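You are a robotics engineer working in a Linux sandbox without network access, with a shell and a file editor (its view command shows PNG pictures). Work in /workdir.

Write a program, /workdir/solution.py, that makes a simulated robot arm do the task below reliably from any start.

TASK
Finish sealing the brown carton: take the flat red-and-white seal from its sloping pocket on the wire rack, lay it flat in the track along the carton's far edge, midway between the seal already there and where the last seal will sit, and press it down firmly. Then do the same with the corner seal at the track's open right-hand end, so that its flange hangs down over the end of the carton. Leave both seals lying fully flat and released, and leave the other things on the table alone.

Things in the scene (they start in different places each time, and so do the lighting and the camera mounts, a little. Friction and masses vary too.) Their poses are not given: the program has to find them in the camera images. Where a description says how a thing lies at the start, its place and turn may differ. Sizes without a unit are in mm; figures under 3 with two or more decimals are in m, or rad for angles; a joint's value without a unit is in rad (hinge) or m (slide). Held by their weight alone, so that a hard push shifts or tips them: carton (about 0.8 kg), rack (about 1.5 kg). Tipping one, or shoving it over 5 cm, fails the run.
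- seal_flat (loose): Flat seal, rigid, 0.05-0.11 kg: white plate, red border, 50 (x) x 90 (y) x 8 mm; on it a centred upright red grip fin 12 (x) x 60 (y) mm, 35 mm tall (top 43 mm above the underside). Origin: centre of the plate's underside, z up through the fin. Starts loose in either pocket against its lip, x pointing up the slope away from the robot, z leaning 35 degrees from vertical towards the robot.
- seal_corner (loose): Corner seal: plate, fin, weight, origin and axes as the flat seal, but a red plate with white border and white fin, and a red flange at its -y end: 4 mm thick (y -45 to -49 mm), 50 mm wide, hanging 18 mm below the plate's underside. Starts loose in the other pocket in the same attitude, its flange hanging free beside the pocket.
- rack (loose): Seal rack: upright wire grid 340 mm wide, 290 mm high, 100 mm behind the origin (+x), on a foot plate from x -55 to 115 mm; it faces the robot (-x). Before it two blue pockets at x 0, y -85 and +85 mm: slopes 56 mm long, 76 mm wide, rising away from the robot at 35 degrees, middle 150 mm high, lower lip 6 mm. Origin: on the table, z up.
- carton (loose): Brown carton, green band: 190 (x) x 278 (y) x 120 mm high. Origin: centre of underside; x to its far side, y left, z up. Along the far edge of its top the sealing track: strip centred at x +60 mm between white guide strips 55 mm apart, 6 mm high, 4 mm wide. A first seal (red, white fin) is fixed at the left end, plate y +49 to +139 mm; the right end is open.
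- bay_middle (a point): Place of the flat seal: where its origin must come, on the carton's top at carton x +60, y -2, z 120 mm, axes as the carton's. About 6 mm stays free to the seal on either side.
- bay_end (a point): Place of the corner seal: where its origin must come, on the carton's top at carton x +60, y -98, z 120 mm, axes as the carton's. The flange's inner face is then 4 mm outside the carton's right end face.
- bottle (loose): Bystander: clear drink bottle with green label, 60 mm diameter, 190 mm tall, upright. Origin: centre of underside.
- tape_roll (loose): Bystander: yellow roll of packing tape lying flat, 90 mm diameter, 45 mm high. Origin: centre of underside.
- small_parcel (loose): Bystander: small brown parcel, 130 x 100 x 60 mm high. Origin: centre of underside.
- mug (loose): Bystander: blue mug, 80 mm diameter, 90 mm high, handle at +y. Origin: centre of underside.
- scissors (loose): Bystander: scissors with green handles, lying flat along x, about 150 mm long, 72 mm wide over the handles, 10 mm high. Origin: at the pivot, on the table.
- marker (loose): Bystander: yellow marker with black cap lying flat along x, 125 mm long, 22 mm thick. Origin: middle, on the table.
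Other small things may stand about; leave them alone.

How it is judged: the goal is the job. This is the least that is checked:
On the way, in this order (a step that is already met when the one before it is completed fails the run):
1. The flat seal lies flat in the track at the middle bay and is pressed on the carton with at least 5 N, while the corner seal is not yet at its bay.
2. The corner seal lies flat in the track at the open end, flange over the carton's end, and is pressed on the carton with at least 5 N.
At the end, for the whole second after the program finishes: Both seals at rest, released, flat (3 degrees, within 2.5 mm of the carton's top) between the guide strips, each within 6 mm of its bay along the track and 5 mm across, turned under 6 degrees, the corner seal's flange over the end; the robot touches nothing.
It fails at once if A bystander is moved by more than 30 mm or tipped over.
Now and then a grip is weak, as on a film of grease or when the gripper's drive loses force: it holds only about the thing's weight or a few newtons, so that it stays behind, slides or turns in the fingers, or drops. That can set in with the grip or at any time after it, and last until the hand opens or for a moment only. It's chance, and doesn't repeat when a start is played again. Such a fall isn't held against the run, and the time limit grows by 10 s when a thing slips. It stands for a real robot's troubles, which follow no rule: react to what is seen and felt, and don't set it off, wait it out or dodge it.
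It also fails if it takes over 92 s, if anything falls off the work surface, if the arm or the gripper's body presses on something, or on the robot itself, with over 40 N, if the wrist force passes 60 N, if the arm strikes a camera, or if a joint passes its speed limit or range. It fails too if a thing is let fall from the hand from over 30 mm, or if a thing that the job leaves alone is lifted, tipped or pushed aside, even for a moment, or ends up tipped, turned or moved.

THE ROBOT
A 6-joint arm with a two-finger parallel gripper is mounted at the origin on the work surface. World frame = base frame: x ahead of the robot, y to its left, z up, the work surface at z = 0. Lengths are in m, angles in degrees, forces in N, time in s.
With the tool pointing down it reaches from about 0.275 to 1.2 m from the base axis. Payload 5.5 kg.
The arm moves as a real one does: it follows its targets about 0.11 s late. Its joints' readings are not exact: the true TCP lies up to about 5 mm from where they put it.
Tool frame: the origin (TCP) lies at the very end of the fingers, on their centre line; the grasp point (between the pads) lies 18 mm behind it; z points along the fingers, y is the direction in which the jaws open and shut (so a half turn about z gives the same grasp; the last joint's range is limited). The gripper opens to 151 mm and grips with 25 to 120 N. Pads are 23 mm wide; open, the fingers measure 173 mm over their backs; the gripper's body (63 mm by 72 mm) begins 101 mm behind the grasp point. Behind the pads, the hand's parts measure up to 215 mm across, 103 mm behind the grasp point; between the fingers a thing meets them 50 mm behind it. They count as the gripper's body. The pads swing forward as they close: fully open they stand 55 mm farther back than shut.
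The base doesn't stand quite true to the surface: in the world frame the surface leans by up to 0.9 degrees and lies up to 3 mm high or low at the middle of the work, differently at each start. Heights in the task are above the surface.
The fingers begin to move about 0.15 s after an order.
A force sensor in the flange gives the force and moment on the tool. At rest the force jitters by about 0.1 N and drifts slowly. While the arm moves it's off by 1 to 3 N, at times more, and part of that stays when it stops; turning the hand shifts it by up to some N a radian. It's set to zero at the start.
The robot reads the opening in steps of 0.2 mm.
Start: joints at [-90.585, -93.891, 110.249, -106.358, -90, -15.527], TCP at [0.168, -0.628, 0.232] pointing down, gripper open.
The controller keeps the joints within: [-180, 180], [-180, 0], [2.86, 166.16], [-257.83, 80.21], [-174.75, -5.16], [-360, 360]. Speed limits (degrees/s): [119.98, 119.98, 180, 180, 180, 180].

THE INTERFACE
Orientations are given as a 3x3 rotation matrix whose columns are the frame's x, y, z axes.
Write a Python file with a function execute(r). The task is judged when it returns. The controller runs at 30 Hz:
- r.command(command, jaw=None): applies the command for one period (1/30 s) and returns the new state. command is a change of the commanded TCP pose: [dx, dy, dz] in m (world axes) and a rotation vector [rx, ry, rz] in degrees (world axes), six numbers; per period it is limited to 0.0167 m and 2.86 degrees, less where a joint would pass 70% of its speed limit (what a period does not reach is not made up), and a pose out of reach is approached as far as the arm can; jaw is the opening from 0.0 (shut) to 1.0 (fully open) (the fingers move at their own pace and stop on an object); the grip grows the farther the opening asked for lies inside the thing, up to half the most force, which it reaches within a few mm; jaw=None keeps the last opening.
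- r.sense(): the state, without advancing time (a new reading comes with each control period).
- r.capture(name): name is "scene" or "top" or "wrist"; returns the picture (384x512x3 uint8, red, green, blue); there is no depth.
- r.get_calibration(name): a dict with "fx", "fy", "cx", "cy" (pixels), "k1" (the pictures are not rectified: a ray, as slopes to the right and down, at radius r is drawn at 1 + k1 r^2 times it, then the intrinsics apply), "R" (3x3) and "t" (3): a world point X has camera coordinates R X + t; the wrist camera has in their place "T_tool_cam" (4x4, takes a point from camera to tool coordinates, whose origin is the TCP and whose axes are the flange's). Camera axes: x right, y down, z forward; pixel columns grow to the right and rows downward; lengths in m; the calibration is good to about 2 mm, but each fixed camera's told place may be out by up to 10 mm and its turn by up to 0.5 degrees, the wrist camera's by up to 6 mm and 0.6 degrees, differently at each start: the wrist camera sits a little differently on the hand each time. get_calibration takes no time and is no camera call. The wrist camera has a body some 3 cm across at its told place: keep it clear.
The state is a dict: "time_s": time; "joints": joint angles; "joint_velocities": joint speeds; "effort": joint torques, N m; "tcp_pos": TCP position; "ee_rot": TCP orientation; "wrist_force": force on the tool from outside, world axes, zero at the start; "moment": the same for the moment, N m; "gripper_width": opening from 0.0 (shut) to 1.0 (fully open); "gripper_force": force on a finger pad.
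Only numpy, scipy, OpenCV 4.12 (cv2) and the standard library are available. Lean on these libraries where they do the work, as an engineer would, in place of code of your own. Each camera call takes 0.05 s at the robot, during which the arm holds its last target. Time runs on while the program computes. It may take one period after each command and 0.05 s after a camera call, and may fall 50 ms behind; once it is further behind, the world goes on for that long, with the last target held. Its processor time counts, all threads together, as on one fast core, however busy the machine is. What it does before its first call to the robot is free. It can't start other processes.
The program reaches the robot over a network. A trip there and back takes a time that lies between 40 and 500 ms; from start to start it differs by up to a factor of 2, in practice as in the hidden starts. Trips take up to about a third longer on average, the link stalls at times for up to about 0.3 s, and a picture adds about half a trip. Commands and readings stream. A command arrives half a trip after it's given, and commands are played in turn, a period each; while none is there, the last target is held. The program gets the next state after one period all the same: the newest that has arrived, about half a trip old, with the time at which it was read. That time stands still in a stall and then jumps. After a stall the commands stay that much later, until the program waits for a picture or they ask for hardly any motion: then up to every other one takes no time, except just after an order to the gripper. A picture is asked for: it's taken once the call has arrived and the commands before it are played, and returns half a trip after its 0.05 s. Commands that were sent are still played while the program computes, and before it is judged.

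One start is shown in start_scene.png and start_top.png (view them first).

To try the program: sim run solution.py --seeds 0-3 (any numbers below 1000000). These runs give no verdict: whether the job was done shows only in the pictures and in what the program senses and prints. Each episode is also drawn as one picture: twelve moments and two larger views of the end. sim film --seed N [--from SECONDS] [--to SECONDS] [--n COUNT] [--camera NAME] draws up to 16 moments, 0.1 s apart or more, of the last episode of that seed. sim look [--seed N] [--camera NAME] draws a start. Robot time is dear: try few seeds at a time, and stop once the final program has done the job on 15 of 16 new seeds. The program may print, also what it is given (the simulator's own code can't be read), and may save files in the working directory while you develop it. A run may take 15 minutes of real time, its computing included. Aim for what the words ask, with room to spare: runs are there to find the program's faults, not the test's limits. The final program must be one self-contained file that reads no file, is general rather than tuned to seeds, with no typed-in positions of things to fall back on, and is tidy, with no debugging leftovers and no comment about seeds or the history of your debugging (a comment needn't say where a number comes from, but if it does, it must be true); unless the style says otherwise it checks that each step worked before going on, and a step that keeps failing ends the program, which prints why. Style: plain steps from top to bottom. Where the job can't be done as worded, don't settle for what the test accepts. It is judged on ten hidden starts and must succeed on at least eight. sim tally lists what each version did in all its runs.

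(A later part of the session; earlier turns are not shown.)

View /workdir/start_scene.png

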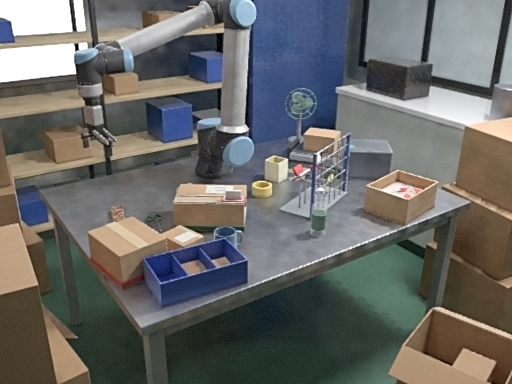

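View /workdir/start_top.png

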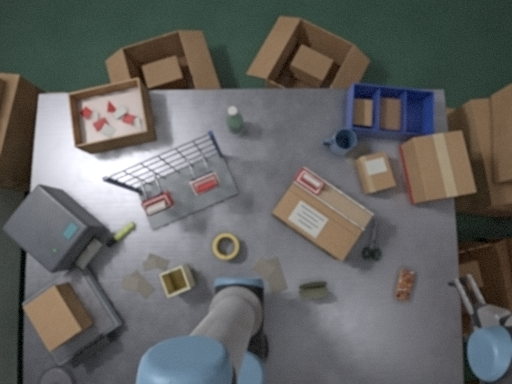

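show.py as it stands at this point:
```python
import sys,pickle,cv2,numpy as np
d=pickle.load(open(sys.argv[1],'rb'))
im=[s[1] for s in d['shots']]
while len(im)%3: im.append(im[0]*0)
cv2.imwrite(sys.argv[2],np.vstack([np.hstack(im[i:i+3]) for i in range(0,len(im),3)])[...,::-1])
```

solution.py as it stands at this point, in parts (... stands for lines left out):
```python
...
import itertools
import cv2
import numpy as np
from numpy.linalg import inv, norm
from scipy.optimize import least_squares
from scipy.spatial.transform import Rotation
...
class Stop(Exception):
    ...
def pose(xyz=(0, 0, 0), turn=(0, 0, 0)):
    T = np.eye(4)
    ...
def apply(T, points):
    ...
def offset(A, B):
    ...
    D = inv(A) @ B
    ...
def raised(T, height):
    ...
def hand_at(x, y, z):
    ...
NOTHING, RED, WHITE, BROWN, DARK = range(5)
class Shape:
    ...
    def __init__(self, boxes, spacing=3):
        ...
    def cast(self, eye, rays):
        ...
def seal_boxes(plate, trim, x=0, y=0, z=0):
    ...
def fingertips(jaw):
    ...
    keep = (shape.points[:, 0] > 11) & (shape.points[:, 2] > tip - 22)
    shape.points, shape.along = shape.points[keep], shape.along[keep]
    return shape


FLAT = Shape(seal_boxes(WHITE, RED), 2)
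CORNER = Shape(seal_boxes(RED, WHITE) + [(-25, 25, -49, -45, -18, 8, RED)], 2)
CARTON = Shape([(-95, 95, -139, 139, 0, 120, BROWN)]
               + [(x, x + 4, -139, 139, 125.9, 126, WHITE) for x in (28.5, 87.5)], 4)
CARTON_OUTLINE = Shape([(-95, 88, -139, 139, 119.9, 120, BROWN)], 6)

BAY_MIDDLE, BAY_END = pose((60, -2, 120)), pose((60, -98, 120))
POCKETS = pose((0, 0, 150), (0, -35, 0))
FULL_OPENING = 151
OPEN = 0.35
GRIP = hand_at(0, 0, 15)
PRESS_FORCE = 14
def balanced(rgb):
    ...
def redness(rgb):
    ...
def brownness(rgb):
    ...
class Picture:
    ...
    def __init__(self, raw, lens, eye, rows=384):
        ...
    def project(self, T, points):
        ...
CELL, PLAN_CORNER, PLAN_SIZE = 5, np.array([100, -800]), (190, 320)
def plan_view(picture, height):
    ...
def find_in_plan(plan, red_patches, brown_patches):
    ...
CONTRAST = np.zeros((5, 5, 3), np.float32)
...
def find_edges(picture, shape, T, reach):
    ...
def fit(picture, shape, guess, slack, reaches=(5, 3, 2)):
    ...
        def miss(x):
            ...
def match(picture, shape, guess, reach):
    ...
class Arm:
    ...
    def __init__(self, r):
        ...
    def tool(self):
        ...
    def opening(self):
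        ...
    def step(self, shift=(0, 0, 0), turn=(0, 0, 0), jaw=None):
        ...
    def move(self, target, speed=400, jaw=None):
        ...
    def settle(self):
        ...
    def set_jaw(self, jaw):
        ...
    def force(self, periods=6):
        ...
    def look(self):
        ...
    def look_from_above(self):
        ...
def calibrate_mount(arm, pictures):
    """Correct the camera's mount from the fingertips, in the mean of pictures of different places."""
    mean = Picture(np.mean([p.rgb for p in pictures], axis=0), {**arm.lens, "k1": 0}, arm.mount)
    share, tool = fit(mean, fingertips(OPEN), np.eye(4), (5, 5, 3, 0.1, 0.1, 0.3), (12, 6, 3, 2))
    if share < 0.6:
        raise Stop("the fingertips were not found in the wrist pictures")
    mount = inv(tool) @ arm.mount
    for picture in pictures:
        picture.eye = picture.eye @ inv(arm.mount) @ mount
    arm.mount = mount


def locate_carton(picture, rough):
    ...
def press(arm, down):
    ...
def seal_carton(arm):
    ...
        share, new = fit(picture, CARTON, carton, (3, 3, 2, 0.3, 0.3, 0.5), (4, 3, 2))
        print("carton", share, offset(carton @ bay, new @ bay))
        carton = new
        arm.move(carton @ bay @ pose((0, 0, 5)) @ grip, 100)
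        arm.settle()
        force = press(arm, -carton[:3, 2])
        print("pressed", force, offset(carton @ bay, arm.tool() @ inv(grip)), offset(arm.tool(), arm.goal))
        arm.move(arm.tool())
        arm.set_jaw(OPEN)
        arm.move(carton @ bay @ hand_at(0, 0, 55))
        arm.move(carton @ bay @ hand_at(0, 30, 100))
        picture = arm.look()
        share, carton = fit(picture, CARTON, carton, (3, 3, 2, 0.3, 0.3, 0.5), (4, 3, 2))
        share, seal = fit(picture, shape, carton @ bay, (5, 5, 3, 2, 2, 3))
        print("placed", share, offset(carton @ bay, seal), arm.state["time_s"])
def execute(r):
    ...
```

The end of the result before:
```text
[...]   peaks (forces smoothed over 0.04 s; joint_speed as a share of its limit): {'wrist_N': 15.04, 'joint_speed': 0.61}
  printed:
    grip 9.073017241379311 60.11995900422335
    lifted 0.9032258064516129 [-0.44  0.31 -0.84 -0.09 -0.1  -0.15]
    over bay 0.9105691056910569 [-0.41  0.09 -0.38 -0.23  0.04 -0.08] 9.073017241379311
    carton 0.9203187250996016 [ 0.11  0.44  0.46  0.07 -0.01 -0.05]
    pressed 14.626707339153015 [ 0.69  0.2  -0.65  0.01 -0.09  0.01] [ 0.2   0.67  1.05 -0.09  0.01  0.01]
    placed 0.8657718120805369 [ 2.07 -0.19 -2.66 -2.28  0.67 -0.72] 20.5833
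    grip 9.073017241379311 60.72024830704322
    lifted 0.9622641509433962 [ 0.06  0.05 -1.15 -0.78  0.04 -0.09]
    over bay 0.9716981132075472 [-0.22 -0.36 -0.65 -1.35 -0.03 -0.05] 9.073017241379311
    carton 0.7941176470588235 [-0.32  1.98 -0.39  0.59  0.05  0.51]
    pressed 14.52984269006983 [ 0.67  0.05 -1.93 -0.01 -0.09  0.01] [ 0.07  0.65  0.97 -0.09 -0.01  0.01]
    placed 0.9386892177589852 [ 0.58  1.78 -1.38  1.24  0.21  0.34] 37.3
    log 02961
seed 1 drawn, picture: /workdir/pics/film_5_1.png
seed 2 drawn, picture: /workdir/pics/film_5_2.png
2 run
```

```bash
cd /workdir; cat > show.py <<'E'
import sys,pickle,cv2,numpy as np
import solution as S
np.set_printoptions(precision=2, suppress=True, linewidth=160)
def load(tag): return pickle.load(open(f'd/r_{tag}.pkl','rb'))
def pic(d,i,eye,rows=384):
    return S.Picture(d['shots'][i][1],d['cal'][d['shots'][i][0]],eye,rows)
def tiles(d,idx=None,z=1):
    out=[]
    for i,(n,im,st) in enumerate(d['shots']):
        if idx and i not in idx: continue
        p=pic(d,i,np.eye(4));o=cv2.resize(p.rgb.clip(0,255).astype(np.uint8),None,fx=z,fy=z,interpolation=cv2.INTER_CUBIC)
        last={}
        for f in d['fits']:
            if f[0]==i and f[1] in('FLAT','CORNER','CARTON') and (f[1] not in last or f[5][0]>last[f[1]][5][0]): last[f[1]]=f
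        for _,name,eye,rows,g,(q,T) in last.values():
            p.eye,p.rows=eye,rows
            P,nn,seen,_=S.find_edges(p,getattr(S,name),T,2)
            for a in p.project(T,P): 
                x,y=((a+.5)*z-.5).round().astype(int); o[y:y+(z+1)//2,x:x+(z+1)//2]=(0,255,0)
        if z>1: o=o[:260*z,130*z:386*z].copy()
        cv2.putText(o,f"{i} {st['time_s']:.1f}s",(5,15),0,.5,(255,255,0),1);out.append(o)
    return out
def grid(im,n,f='m.png'):
    while len(im)%n: im.append(im[0]*0)
    cv2.imwrite(f,np.vstack([np.hstack(im[i:i+n]) for i in range(0,len(im),n)])[...,::-1])
if __name__=='__main__':
    d=load(sys.argv[1]);idx=[int(a) for a in sys.argv[2:]]
    grid(tiles(d,idx,3 if idx else 1),3 if idx else 4)
E
python3 show.py 18114 5 6 7 9 10 11
python3 - <<'E'
from show import *
d=load('18114')
for st,c,j in d['log']:
    if 16.3<st['time_s']<19.8: print(round(st['time_s'],2),st['tcp_pos']*1000,st['wrist_force'],round(c[2]*1000,2),round(st['gripper_width']*151,1))
E
```

View /workdir/m.png

View /workdir/pics/film_5_1.png

```text
16.32 [ 503.92 -295.53  141.86] [-3.13 -0.97 -0.65] -0.1 9.1
16.35 [ 503.92 -295.52  141.79] [-3.37 -1.22 -0.75] -0.1 9.1
16.39 [ 503.92 -295.53  141.66] [-3.32 -1.06 -0.77] -0.1 9.1
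16.42 [ 503.92 -295.53  141.59] [-3.22 -1.08 -0.77] -0.1 9.1
16.45 [ 503.92 -295.53  141.48] [-3.16 -1.11 -0.71] -0.1 9.1
16.47 [ 503.92 -295.53  141.43] [-3.25 -1.11 -0.76] -0.1 9.1
16.52 [ 503.92 -295.53  141.26] [-3.33 -1.09 -0.93] -0.1 9.1
16.55 [ 503.92 -295.53  141.18] [-3.49 -0.96 -0.78] -0.1 9.1
16.59 [ 503.92 -295.54  141.06] [-3.28 -1.07 -0.71] -0.1 9.1
16.62 [ 503.92 -295.54  140.99] [-3.17 -0.82 -0.51] -0.1 9.1
16.65 [ 503.92 -295.54  140.89] [-3.25 -0.99 -0.55] -0.1 9.1
16.68 [ 503.92 -295.54  140.78] [-3.31 -1.04 -0.46] -0.1 9.1
16.72 [ 503.92 -295.54  140.68] [-3.37 -0.91 -0.52] -0.1 9.1
16.74 [ 503.92 -295.55  140.61] [-3.24 -0.9  -0.43] -0.1 9.1
16.77 [ 503.92 -295.54  140.51] [-3.21 -1.21 -0.71] -0.1 9.1
16.82 [ 503.92 -295.54  140.36] [-3.46 -1.17 -0.73] -0.1 9.1
16.84 [ 503.92 -295.54  140.31] [-3.26 -1.13 -0.81] -0.1 9.1
16.88 [ 503.93 -295.54  140.19] [-3.23 -1.19 -0.71] -0.1 9.1
16.93 [ 503.92 -295.54  140.06] [-3.27 -1.06 -0.71] -0.1 9.1
16.96 [ 503.92 -295.54  139.96] [-3.2  -1.15 -0.59] -0.1 9.1
16.98 [ 503.93 -295.55  139.89] [-3.43 -1.23 -0.48] -0.1 9.1
17.02 [ 503.92 -295.56  139.79] [-3.3  -1.1  -0.67] -0.1 9.1
17.06 [ 503.93 -295.55  139.66] [-3.38 -1.24 -0.47] -0.1 9.1
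17.08 [ 503.93 -295.55  139.59] [-3.34 -1.25 -0.67] -0.1 9.1
17.12 [ 503.93 -295.55  139.45] [-3.36 -0.86 -0.51] -0.1 9.1
17.15 [ 503.92 -295.56  139.38] [-3.1  -0.87 -0.69] -0.1 9.1
17.18 [ 503.93 -295.55  139.28] [-3.41 -0.83 -0.62] -0.1 9.1
17.22 [ 503.93 -295.56  139.19] [-3.33 -0.94 -0.69] -0.1 9.1
17.25 [ 503.93 -295.56  139.09] [-3.23 -0.89 -0.72] -0.1 9.1
17.28 [ 503.93 -295.56  138.98] [-3.04 -0.97 -0.54] -0.1 9.1
17.32 [ 503.93 -295.56  138.89] [-3.16 -1.03 -0.69] -0.1 9.1
17.36 [ 503.93 -295.56  138.76] [-3.01 -1.12 -0.75] -0.1 9.1
17.39 [ 503.93 -295.57  138.66] [-3.05 -1.19 -0.87] -0.1 9.1
17.42 [ 503.93 -295.57  138.58] [-3.26 -0.93 -0.81] -0.1 9.1
17.46 [ 503.93 -295.57  138.46] [-3.03 -1.06 -0.55] -0.1 9.1
17.49 [ 503.94 -295.56  138.36] [-2.91 -1.06 -0.68] -0.1 9.1
17.52 [ 503.93 -295.57  138.29] [-2.95 -1.08 -0.77] -0.1 9.1
17.52 [ 503.93 -295.57  138.29] [-2.95 -1.08 -0.77] -0.1 9.1
17.59 [ 503.93 -295.57  138.06] [-3.05 -0.86 -0.7 ] -0.1 9.1
17.62 [ 503.93 -295.57  137.96] [-3.31 -0.88 -0.67] -0.1 9.1
17.65 [ 503.94 -295.57  137.89] [-3.27 -1.1  -0.83] -0.1 9.1
17.68 [ 503.93 -295.58  137.81] [-3.4  -0.95 -0.9 ] -0.1 9.1
17.72 [ 503.93 -295.57  137.74] [-3.06 -0.77 -0.83] -0.1 9.1
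17.75 [ 503.93 -295.57  137.66] [-3.03 -0.97 -0.57] -0.1 9.1
17.78 [ 503.93 -295.58  137.57] [-3.02 -0.66 -0.69] -0.1 9.1
17.82 [ 503.94 -295.57  137.45] [-3.13 -0.7  -0.72] -0.1 9.1
17.86 [ 503.94 -295.58  137.36] [-2.88 -0.68 -0.54] -0.1 9.1
17.89 [ 503.94 -295.58  137.26] [-3.09 -0.72 -0.43] -0.1 9.1
17.92 [ 503.94 -295.58  137.19] [-2.87 -0.72 -0.65] -0.1 9.1
17.94 [ 503.94 -295.58  137.11] [-3.07 -0.79 -0.53] -0.1 9.1
17.98 [ 503.94 -295.58  137.01] [-3.26 -0.88 -0.59] -0.1 9.1
18.02 [ 503.96 -295.59  136.88] [-3.28 -0.22  0.81] -0.1 9.1
18.06 [ 503.98 -295.61  136.82] [-3.25  0.08  1.72] -0.1 9.1
18.08 [ 504.01 -295.62  136.79] [-3.37  0.12  2.32] -0.1 9.1
18.12 [ 504.04 -295.65  136.75] [-3.33  0.3   3.16] -0.1 9.1
18.15 [ 504.07 -295.68  136.7 ] [-3.51  0.62  3.8 ] -0.1 9.1
18.19 [ 504.12 -295.71  136.65] [-3.51  0.81  5.07] -0.1 9.1
18.22 [ 504.15 -295.72  136.61] [-3.54  1.03  5.71] -0.1 9.1
18.26 [ 504.19 -295.76  136.55] [-3.43  1.32  6.47] -0.1 9.1
18.28 [ 504.22 -295.78  136.53] [-3.63  1.56  7.34] -0.0 9.1
18.32 [ 504.25 -295.81  136.48] [-3.75  1.8   7.83] -0.0 9.1
18.35 [ 504.29 -295.83  136.43] [-3.68  2.03  8.85] -0.1 9.1
18.39 [ 504.34 -295.87  136.39] [-3.7   2.29  9.63] -0.0 9.1
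18.42 [ 504.36 -295.89  136.36] [-4.16  2.52 10.44] -0.1 9.1
18.46 [ 504.41 -295.93  136.32] [-4.27  2.63 11.55] -0.0 9.1
18.48 [ 504.43 -295.95  136.29] [-4.31  2.86 11.71] -0.1 9.1
18.52 [ 504.46 -295.97  136.28] [-4.26  3.09 12.29] -0.0 9.1
18.53 [ 504.46 -295.97  136.26] [-4.31  3.14 12.53] -0.0 9.1
18.58 [ 504.5  -296.    136.24] [-4.29  3.26 13.01] -0.0 9.1
18.59 [ 504.5  -296.01  136.23] [-4.41  3.42 13.03] 0.0 9.1
18.62 [ 504.52 -296.03  136.22] [-4.45  3.21 13.29] 0.0 9.1
18.69 [ 504.56 -296.06  136.19] [-4.21  3.52 14.1 ] 0.0 9.1
18.73 [ 504.57 -296.07  136.18] [-4.52  3.55 14.2 ] 0.0 9.1
18.75 [ 504.58 -296.07  136.18] [-4.4   3.48 14.33] 0.0 9.1
18.78 [ 504.58 -296.08  136.18] [-4.63  3.61 14.3 ] 0.0 9.1
18.82 [ 504.58 -296.08  136.19] [-4.6   3.58 14.27] 0.0 9.1
18.85 [ 504.58 -296.08  136.19] [-4.32  3.7  14.38] 0.0 9.1
18.88 [ 504.58 -296.08  136.18] [-4.48  3.61 14.22] 0.0 9.1
18.92 [ 504.57 -296.08  136.18] [-4.56  3.49 14.26] 0.0 9.1
18.96 [ 504.58 -296.08  136.19] [-4.32  3.5  14.22] 0.0 9.1
18.98 [ 504.58 -296.09  136.19] [-4.55  3.52 14.3 ] 0.0 9.1
19.01 [ 504.58 -296.08  136.19] [-4.52  3.5  14.36] 0.0 9.1
19.02 [ 504.58 -296.09  136.19] [-4.64  3.56 14.46] 0.0 9.1
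19.09 [ 504.58 -296.08  136.19] [-4.51  3.51 14.3 ] 0.0 9.1
19.12 [ 504.57 -296.08  136.18] [-4.77  3.48 14.14] 0.14 9.1
19.16 [ 504.58 -296.08  136.18] [-4.51  3.6  14.26] 0.34 9.1
19.19 [ 504.58 -296.08  136.19] [-4.42  3.64 14.26] 0.34 9.1
19.23 [ 504.58 -296.08  136.19] [-4.51  3.51 14.16] 0.14 9.1
19.25 [ 504.58 -296.08  136.19] [-4.48  3.38 14.42] 0.0 9.1
19.28 [ 504.59 -296.09  136.22] [-4.72  3.25 13.12] 0.0 9.1
19.32 [ 504.62 -296.12  136.29] [-4.81  2.38 11.07] 0.0 9.1
19.35 [ 504.64 -296.16  136.39] [-4.81  1.21  8.29] 0.0 9.1
19.38 [ 504.66 -296.2   136.45] [-4.86  0.59  6.87] 0.0 9.1
19.43 [ 504.69 -296.24  136.52] [-4.66  0.46  5.7 ] 0.0 9.1
19.45 [ 504.69 -296.23  136.51] [-4.63  0.23  5.66] 0.0 9.1
19.48 [ 504.69 -296.23  136.52] [-4.6   0.3   5.48] 0.0 9.1
19.52 [ 504.66 -296.23  136.46] [-2.17 -1.71 -0.06] 0.0 12.8
19.55 [ 504.62 -296.15  136.34] [-3.1  -1.04 -0.15] 0.0 16.8
19.57 [ 504.61 -296.11  136.28] [-2.96 -1.04 -0.01] 0.0 20.8
19.61 [ 504.59 -296.08  136.23] [-3.2  -1.17  0.13] 0.0 26.1
19.66 [ 504.58 -296.08  136.2 ] [-3.27 -1.24  0.28] 0.0 34.1
19.68 [ 504.58 -296.08  136.19] [-3.3  -1.19  0.06] 0.0 38.1
19.73 [ 504.58 -296.08  136.19] [-3.26 -1.05  0.12] 0.0 44.7
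19.76 [ 504.58 -296.08  136.19] [-3.13 -1.1   0.16] 0.0 50.0
19.79 [ 504.58 -296.08  136.19] [-3.14 -1.17 -0.01] 0.0 52.7
```

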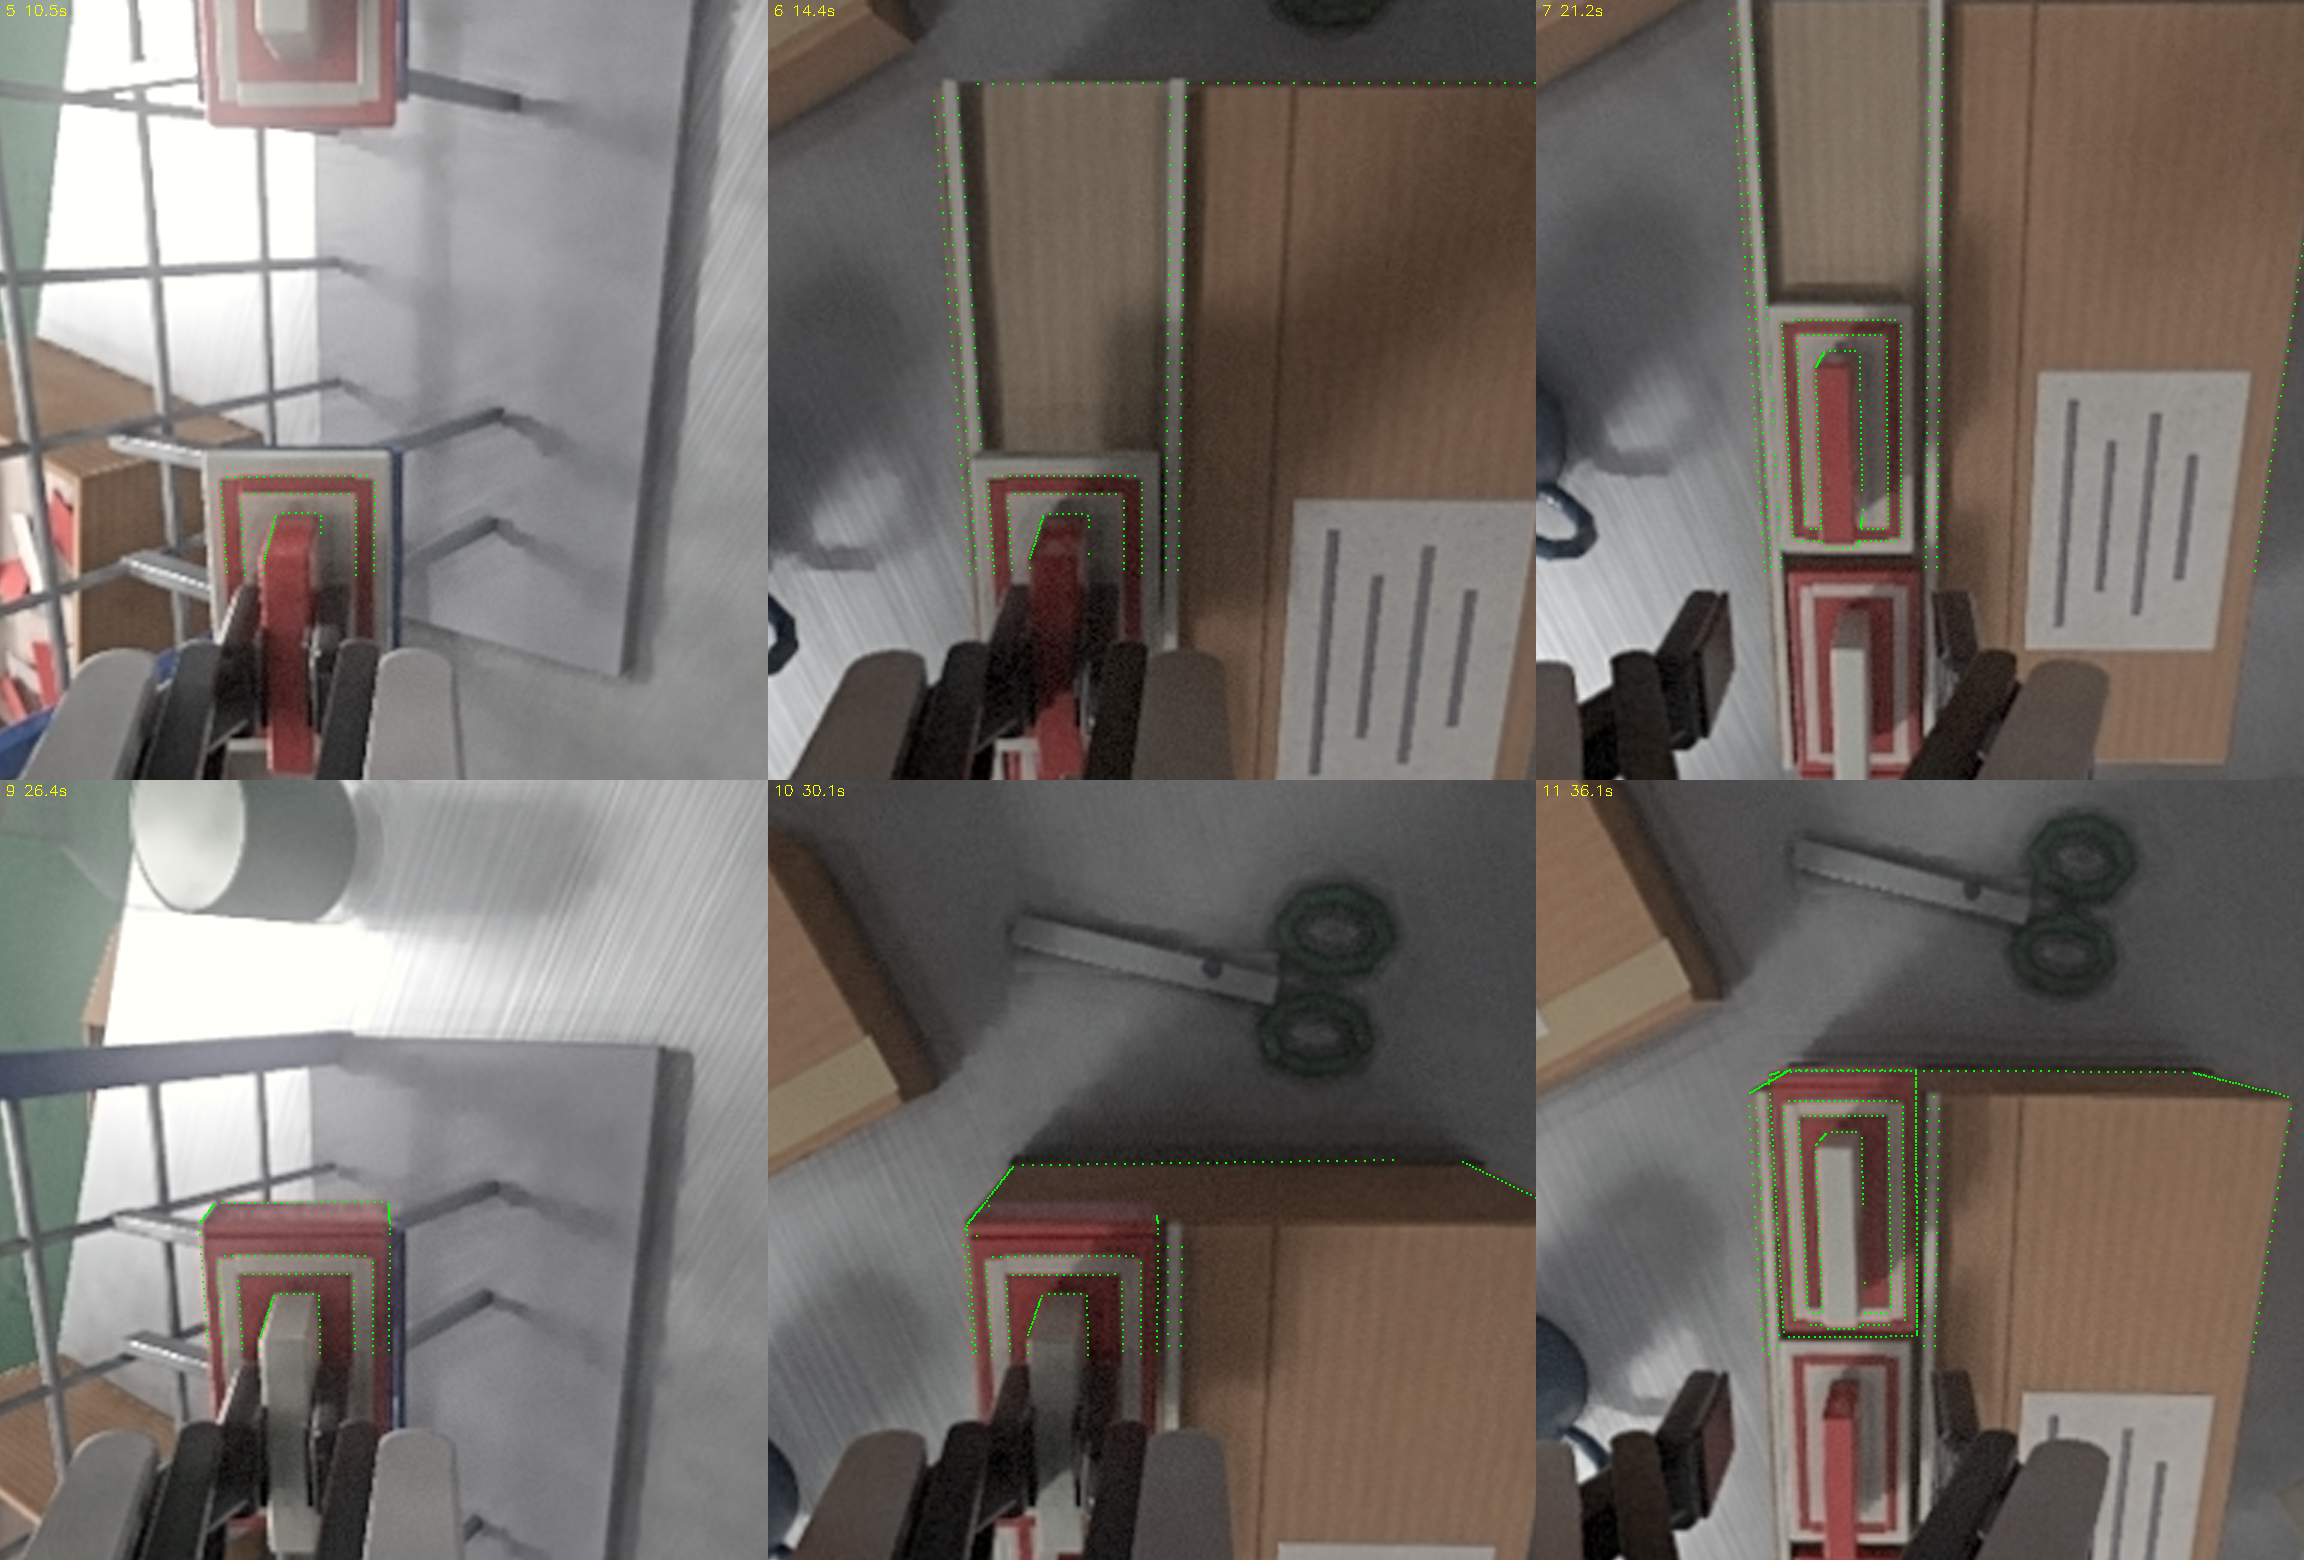

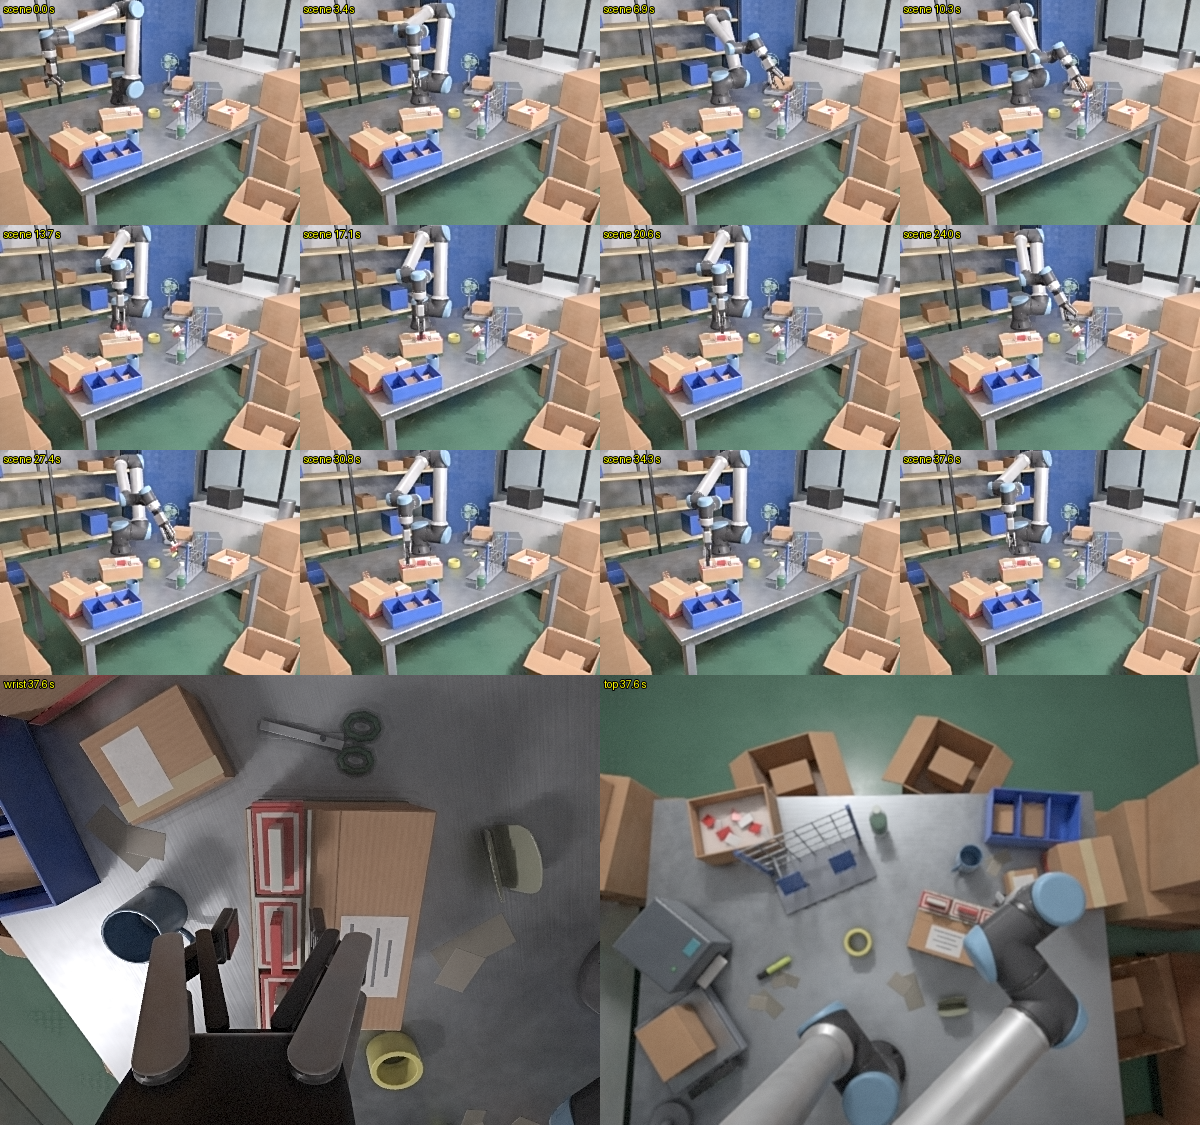

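```bash
cd /workdir; python3 - <<'E'
s=open('solution.py').read()
s=s.replace("CARTON = Shape([(-95, 95, -139, 139, 0, 120, BROWN)]","CARTON = Shape([(-95, 95, -139, 139, 119.9, 120, BROWN)]")
s=s.replace("""        arm.move(arm.tool())
""","""        p = Picture(arm.r.capture("wrist"), arm.lens, arm.tool() @ arm.mount, picture.rows)
        print("  at press", offset(fit(p, CARTON, carton, (3, 3, 2, 0.3, 0.3, 0.5), (4, 3, 2))[1] @ bay, fit(p, shape, arm.tool() @ inv(grip), (1.5, 8, 8, 4, 0.5, 0.5))[1]))
        arm.move(raised(arm.goal, force / 10))
        arm.force(6)
""")
s=s.replace("    arm.mount = mount\n","    arm.mount = mount\n    print('mount', share, offset(np.eye(4), tool))\n")
open('solution.py','w').write(s)
E
cat solution.py wrap.py > dev.py; sim run dev.py --seeds 3-8
```

```text
seed 3: ran (9.47 s, 0.44 s of it while the program computed)
  peaks (forces smoothed over 0.04 s; joint_speed as a share of its limit): {'wrist_N': 1.74, 'joint_speed': 0.35}
  printed:
    mount 1.0 [-1.63  0.68 -2.73 -0.   -0.    0.02]
    Stopped: the carton was not found in the wrist picture
    log 13070
seed 4: ran (37.35 s, 0.38 s of it while the program computed)
  peaks (forces smoothed over 0.04 s; joint_speed as a share of its limit): {'wrist_N': 15.78, 'joint_speed': 0.43}
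  printed:
    mount 1.0 [-1.47  0.79  3.47  0.01  0.   -0.12]
    grip 9.294310344827588 61.604716437868774
    lifted 0.9067796610169492 [-0.19 -0.44  1.16 -2.17 -0.25 -0.03]
    over bay 0.8888888888888888 [-0.16 -0.65  1.72 -2.36 -0.19 -0.02] 9.294310344827588
    carton 0.8273092369477911 [-0.72 -0.26  0.39 -0.08 -0.1  -0.08]
    pressed 15.271011010376634 [ 0.68  0.15 -0.53  0.01 -0.09  0.01] [ 0.19  0.66  0.97 -0.09  0.01  0.01]
      at press [ 0.89 -0.13 -1.46 -1.56 -0.28  0.01]
    placed 0.8712871287128713 [ 2.29 -0.3  -2.47 -0.78  0.52 -0.69] 21.0583
    grip 9.073017241379311 61.158721956890076
    lifted 0.981042654028436 [ 0.11 -0.53 -2.31 -2.82  0.2   0.15]
    over bay 0.9004739336492891 [-0.26 -1.35 -0.52 -3.67  0.27  0.12] 9.073017241379311
    carton 0.6146788990825688 [-1.25 -0.61 -0.15  0.    0.1  -0.68]
    pressed 15.236710448624239 [ 0.73 -0.04  1.02 -0.01 -0.09  0.  ] [ 0.03  0.72  1.02 -0.09 -0.01  0.01]
      at press [ 0.58 -0.16  1.41 -0.43  0.02  0.09]
    placed 0.8604651162790697 [ 1.21  0.02  0.09  0.94 -0.07 -0.56] 35.8167
    log 56057
seed 5: ran (39.63 s, 0.42 s of it while the program computed)
  peaks (forces smoothed over 0.04 s; joint_speed as a share of its limit): {'wrist_N': 16.47, 'joint_speed': 0.41}
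  printed:
    mount 1.0 [ 1.96  2.52  2.86  0.    0.   -0.01]
    grip 9.073017241379311 61.089565281495446
    lifted 0.9112903225806451 [-0.58  0.09 -1.44 -1.86 -0.2  -0.2 ]
    over bay 0.8629032258064516 [-0.18  0.36 -2.68 -2.09 -0.14 -0.16] 9.073017241379311
    carton 0.9598393574297188 [-0.36  0.52 -0.14  0.09  0.09 -0.02]
    pressed 16.001813193523372 [ 0.71  0.19 -2.35  0.01 -0.09  0.01] [ 0.22  0.68  0.94 -0.09  0.01  0.01]
      at press [ 0.66 -0.68 -0.81 -0.92 -0.42 -0.12]
    placed 0.8679867986798679 [ 1.25 -1.21 -2.09 -1.62  0.38  0.11] 21.425
    grip 9.073017241379311 60.978890606202185
    lifted 0.9009433962264151 [ 0.36 -0.05 -0.7  -0.2   0.16 -0.03]
    over bay 0.9198113207547169 [ 0.21 -0.58 -0.33 -1.53 -0.01 -0.12] 9.073017241379311
    carton 0.7155963302752294 [ 0.16 -1.05  0.4  -0.01  0.06 -0.75]
    pressed 15.112533075657069 [ 0.77 -0.02 -1.96 -0.01 -0.09  0.  ] [ 0.    0.75  0.94 -0.09 -0.01  0.01]
      at press [ 0.94 -1.1  -0.19 -0.02 -0.01 -0.12]
    placed 0.8816067653276956 [-0.45 -0.34 -1.84  0.26  0.83  0.45] 38.075
    log 04699
seed 6: ran (9.66 s, 0.42 s of it while the program computed)
  peaks (forces smoothed over 0.04 s; joint_speed as a share of its limit): {'wrist_N': 2.41, 'joint_speed': 0.35}
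  printed:
    mount 1.0 [-2.07  2.27 -3.98  0.   -0.   -0.03]
    Stopped: the carton was not found in the wrist picture
    log 40566
seed 7: ran (37.88 s, 0.38 s of it while the program computed)
  peaks (forces smoothed over 0.04 s; joint_speed as a share of its limit): {'wrist_N': 20.27, 'joint_speed': 0.42}
  printed:
    mount 1.0 [-2.56 -0.65 -1.67  0.   -0.   -0.07]
    grip 9.294310344827588 61.1963160848245
    lifted 0.8934426229508197 [-0.11 -0.74 -0.29 -2.13 -0.23 -0.01]
    over bay 0.9016393442622951 [-0.01 -0.67 -0.08 -1.79 -0.14  0.  ] 9.294310344827588
    carton 0.900398406374502 [-0.45 -0.33  0.67  0.05 -0.2   0.02]
    pressed 15.438367996481809 [ 0.61  0.19 -1.3   0.01 -0.08  0.01] [ 0.22  0.59  0.9  -0.08  0.01  0.01]
      at press [ 0.6   0.2  -1.16 -0.77 -0.12 -0.02]
    placed 0.8355263157894737 [ 1.28  0.25 -2.7  -0.7   0.51 -0.16] 21.5
    grip 8.851724137931036 61.1631591927744
    lifted 0.9715639810426541 [ 0.23 -0.71 -2.5  -2.89  0.12  0.29]
    over bay 0.9622641509433962 [-0.11 -1.3  -1.21 -3.13  0.07  0.29] 8.851724137931036
    carton 0.6818181818181818 [-1.38 -0.65 -1.04  0.04  0.21 -0.71]
    pressed 19.026498379159595 [ 0.56  0.01  0.51 -0.01 -0.07  0.01] [ 0.07  0.54  1.01 -0.07 -0.01  0.01]
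      at press [ 0.13 -0.74  0.28 -0.81  0.18 -0.23]
    placed 0.9682875264270613 [ 0.06 -0.24 -0.63  0.85  0.18 -0.54] 36.3333
    log 48699
seed 8: ran (8.29 s, 0.53 s of it while the program computed)
  peaks (forces smoothed over 0.04 s; joint_speed as a share of its limit): {'wrist_N': 3.52, 'joint_speed': 0.39}
  printed:
    mount 1.0 [-3.18 -0.83 -1.65 -0.   -0.    0.05]
    Stopped: the carton was not found in the wrist picture
    log 62561
seed 3 drawn, picture: /workdir/pics/film_11_3.png
seed 4 drawn, picture: /workdir/pics/film_11_4.png
seed 5 drawn, picture: /workdir/pics/film_11_5.png
seed 6 drawn, picture: /workdir/pics/film_11_6.png
seed 7 drawn, picture: /workdir/pics/film_11_7.png
seed 8 drawn, picture: /workdir/pics/film_11_8.png
6 run
```

```bash
cd /workdir; python3 - <<'E'
from show import *
o=[]
for t in('13070','40566','62561','56057'):
    d=load(t);o+=tiles(d,[0,2,3])
    for f in d['fits']:
        if f[0]==2: print(t,f[1],f[5][0],S.offset(f[4],f[5][1]))
grid(o,3)
E
```

View /workdir/m.png

```text
13070 CARTON_OUTLINE 0.5978260869565217 [-0.64 -0.66  0.01  0.03 -0.01  8.23]
13070 CARTON 0.2604501607717042 [ 0.08  0.25 -0.08  0.12 -0.02  0.03]
40566 CARTON_OUTLINE 0.6304347826086957 [ 5.47 -1.48 -0.02  0.01  0.    8.39]
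40566 CARTON 0.26366559485530544 [-0.03 -0.03  0.01 -0.07  0.04  0.06]
62561 CARTON_OUTLINE 0.945054945054945 [ 4.5  -3.31 10.35 -0.12 -0.09  1.35]
62561 CARTON 0.45098039215686275 [ 8.77 -1.56  2.53 -1.07 -5.57  0.6 ]
56057 CARTON_OUTLINE 0.9578947368421052 [17.2  -6.79  0.95 -0.09 -0.09  1.53]
56057 CARTON 0.8501529051987767 [ 1.28 -0.12  1.75 -0.31 -0.52  0.16]
```

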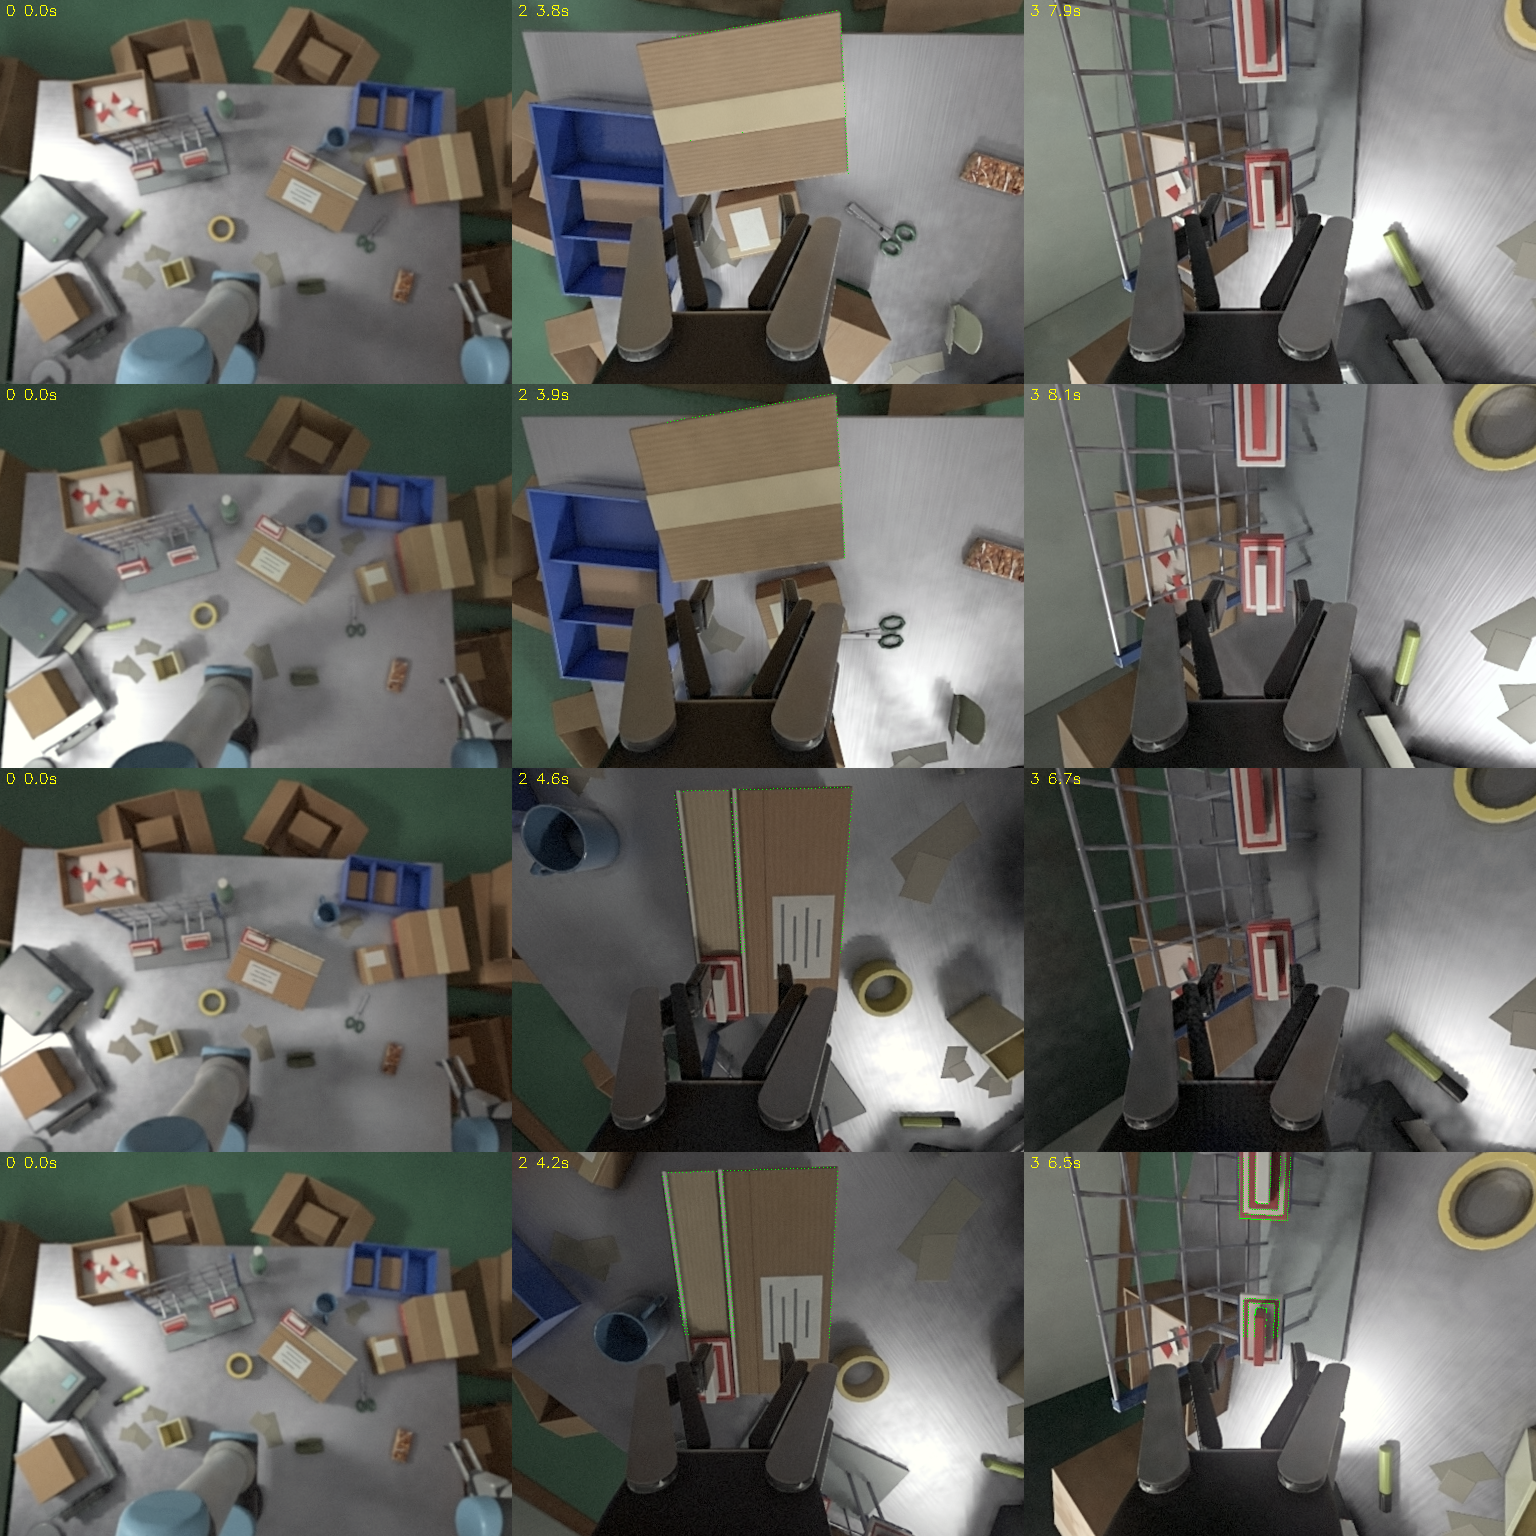

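```bash
cd /workdir; cat > t5.py <<'E'
from show import *
import glob,time
from solution import *
cal0=load('18114')['cal']['top']
def top(im,lens):
    T=pose(1000*lens['t']);T[:3,:3]=lens['R'];return Picture(im,lens,inv(T))
items=[(f[4:9],load(f[4:9])) for f in sorted(glob.glob('d/r_*'))]
def scores(plan,red,brown):
    half=42;best=np.full(plan.shape[:2],-1e9);yy=best*0
    for yaw in range(-84,85,4):
        score=0
        for layer,patches in((redness(plan),red),(brownness(plan),brown)):
            k=np.zeros((85,85),np.float32)
            for x,y,dx,dy,w in patches:
                c=apply(pose(turn=(0,0,yaw)),(x,y,0))[:2]/CELL+half
                cv2.fillConvexPoly(k,np.int32(cv2.boxPoints((c,(dx/CELL,dy/CELL),yaw))*16),w,shift=4)
            score=score+cv2.filter2D(layer,-1,k,borderType=cv2.BORDER_CONSTANT)
        yy[score>best]=yaw;best=np.maximum(best,score)
    _,v,_,c=cv2.minMaxLoc(best);cv2.circle(best,c,25,-1e9,-1)
    return round(v),round(best.max()),PLAN_CORNER+CELL*np.array(c),yy[c[1],c[0]]
P=[(t,top(d['shots'][0][1],d['cal']['top'])) for t,d in items]+[(f,top(cv2.imread(f)[...,::-1].copy(),cal0)) for f in ['pics/look_1.png','start_top.png']]
for t,p in P:
    c=scores(plan_view(p,120),[(0,0,260,340,-4),(60,94,60,100,4)],[(0,0,230,318,-1),(0,0,190,278,1),(60,94,50,90,0),(-40,40,65,95,-1)])
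    k=scores(plan_view(p,165),[(-10,0,130,330,-1),(-10,-85,50,90,1),(-10,85,50,90,1)],[(-10,0,100,300,-.3)])
    rack=pose((*k[2],0),(0,0,k[3]))
    m=[[round(match(p,sh,rack@POCKETS@pose((0,y,0)),6)[0],2) for y in(-85,85)] for sh in(FLAT,CORNER)]
    print(t,c,k,m)
for t,d in items:
    lens=d['cal']['wrist'];M=lens['T_tool_cam'].copy();M[:3,3]*=1000;o=[]
    for idx in((1,),(1,2),(1,2,3)):
        mean=Picture(np.mean([pic(d,i,M).rgb for i in idx],0),{**lens,'k1':0},M)
        q,T=fit(mean,fingertips(OPEN),np.eye(4),(5,5,3,.1,.1,.3),(12,6,3,2));o+=[round(q,2),T[:3,3]]
    print(t,*o)
    fs=[f for f in d['fits'] if f[1]=='CARTON_OUTLINE'][0];p=pic(d,2,fs[2],fs[3])
    OUT=Shape([(-95,91,-139,139,119.9,120,BROWN)],6)
    _,c=fit(p,OUT,fs[4],(20,20,.3,.1,.1,5),(25,12,6))
    print('    ',[ (round((r:=fit(p,CARTON,c@pose((x,0,0)),(5,5,5,1,1,2),(4,3,2)))[0],2),offset(c@BAY_MIDDLE,r[1]@BAY_MIDDLE)[:3]) for x in(-5,0,5)])
    if t=='18114':
        C=[f for f in d['fits'] if f[1]=='CARTON'][0][5][1]
        u,v=np.meshgrid(np.arange(-100,100,.5),np.arange(-150,150,.5))
        im=cv2.remap(p.rgb,p.project(C,np.dstack([u,v,u*0+120])).astype(np.float32),None,1);w=(brownness(im)<.3)
        print('label',u[0][w[380]][[0,-1]],[round(a) for a in u[0][1:][np.diff(w[380])]],[round(a) for a in v[1:,0][np.diff(w[:,60])]])
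E
python3 t5.py
```

```text
02961 (1566, 1091, array([ 575, -230]), np.float64(-40.0)) (138, 76, array([500, 150]), np.float64(8.0)) [[0.97, 0.73], [0.6, 0.94]]
04699 (1524, 1024, array([ 470, -115]), np.float64(-36.0)) (73, 52, array([645, 195]), np.float64(20.0)) [[0.95, 0.64], [0.6, 0.9]]
13070 (1457, 1077, array([ 535, -255]), np.float64(-28.0)) (64, 38, array([615, 220]), np.float64(12.0)) [[0.93, 0.69], [0.54, 0.92]]
18114 (1565, 955, array([ 440, -250]), np.float64(-20.0)) (101, 80, array([635, 180]), np.float64(24.0)) [[0.71, 0.97], [0.91, 0.56]]
40566 (1499, 1061, array([ 605, -180]), np.float64(-32.0)) (70, 38, array([595, 225]), np.float64(16.0)) [[0.93, 0.72], [0.38, 0.93]]
48699 (1720, 1083, array([ 495, -230]), np.float64(-36.0)) (167, 99, array([485, 155]), np.float64(28.0)) [[0.74, 0.97], [0.93, 0.57]]
56057 (1559, 1018, array([ 500, -230]), np.float64(-40.0)) (65, 44, array([640, 130]), np.float64(24.0)) [[0.74, 0.93], [0.92, 0.59]]
62561 (1552, 1059, array([ 515, -155]), np.float64(-20.0)) (59, 28, array([590, 180]), np.float64(4.0)) [[0.94, 0.68], [0.6, 0.93]]
pics/look_1.png (1636, 1038, array([ 445, -200]), np.float64(-40.0)) (116, 80, array([565, 315]), np.float64(32.0)) [[0.97, 0.69], [0.59, 0.94]]
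start_top.png (1576, 1091, array([ 460, -280]), np.float64(-36.0)) (92, 65, array([545, 180]), np.float64(20.0)) [[0.97, 0.7], [0.58, 0.94]]
02961 1.0 [-6.12  1.95 -0.29] 1.0 [-6.12  1.99 -0.39] 1.0 [-6.26  2.07 -0.15]
     [(np.float64(0.67), array([-6.31,  0.12, -1.12])), (np.float64(0.9), array([ 1.61,  0.03, -0.21])), (np.float64(0.9), array([ 1.59,  0.04, -0.07]))]
04699 1.0 [2.33 2.39 2.33] 1.0 [2.36 2.35 2.06] 1.0 [1.96 2.52 2.86]
     [(np.float64(0.54), array([-6.69,  0.69,  2.87])), (np.float64(0.99), array([1.56, 0.26, 1.66])), (np.float64(0.99), array([1.56, 0.25, 1.72]))]
13070 1.0 [-1.49  0.62 -2.86] 1.0 [-1.53  0.55 -2.85] 1.0 [-1.63  0.68 -2.73]
     [(np.float64(0.28), array([-1.02, -0.57, -4.25])), (np.float64(0.26), array([-0.03, -0.06, -0.32])), (np.float64(0.27), array([0.16, 0.22, 1.3 ]))]
18114 1.0 [-4.47 -3.32 -1.23] 1.0 [-4.41 -3.29 -1.34] 1.0 [-4.82 -3.12 -0.94]
     [(np.float64(0.45), array([-8.11,  0.15,  1.35])), (np.float64(0.95), array([1.9 , 0.8 , 3.52])), (np.float64(0.95), array([1.89, 0.79, 3.63]))]
label [-100.    99.5] [-98, -77, -12, 90, 93, 95] [-142, -10, -10, -6, -4, 6, 10, 12, 60, 62, 67, 72, 80]
40566 1.0 [-1.88  2.4  -4.31] 1.0 [-2.09  2.27 -3.93] 1.0 [-2.07  2.27 -3.98]
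     [(np.float64(0.27), array([-0.08, -0.04, -1.28])), (np.float64(0.26), array([ 0.05,  0.14, -0.02])), (np.float64(0.14), array([ 5.04,  0.12, -0.  ]))]
48699 1.0 [-2.52 -0.68 -1.81] 1.0 [-2.48 -0.69 -1.82] 1.0 [-2.56 -0.65 -1.67]
     [(np.float64(0.66), array([-7.56,  0.74,  4.26])), (np.float64(0.85), array([1.4 , 0.09, 0.27])), (np.float64(0.85), array([1.39, 0.11, 0.39]))]
56057 1.0 [-1.3   0.67  3.58] 1.0 [-1.28  0.71  3.27] 1.0 [-1.47  0.79  3.47]
     [(np.float64(0.59), array([-7.01,  1.23,  3.59])), (np.float64(0.85), array([1.31, 1.2 , 3.99])), (np.float64(0.85), array([1.29, 1.18, 4.08]))]
62561 0.98 [-3.08 -0.84 -1.67] 1.0 [-3.23 -0.82 -1.48] 1.0 [-3.18 -0.83 -1.65]
     [(np.float64(0.9), array([-1.14,  0.17, -1.53])), (np.float64(0.89), array([-1.18,  0.24, -1.25])), (np.float64(0.45), array([ 7.32, -0.61, -5.1 ]))]
```

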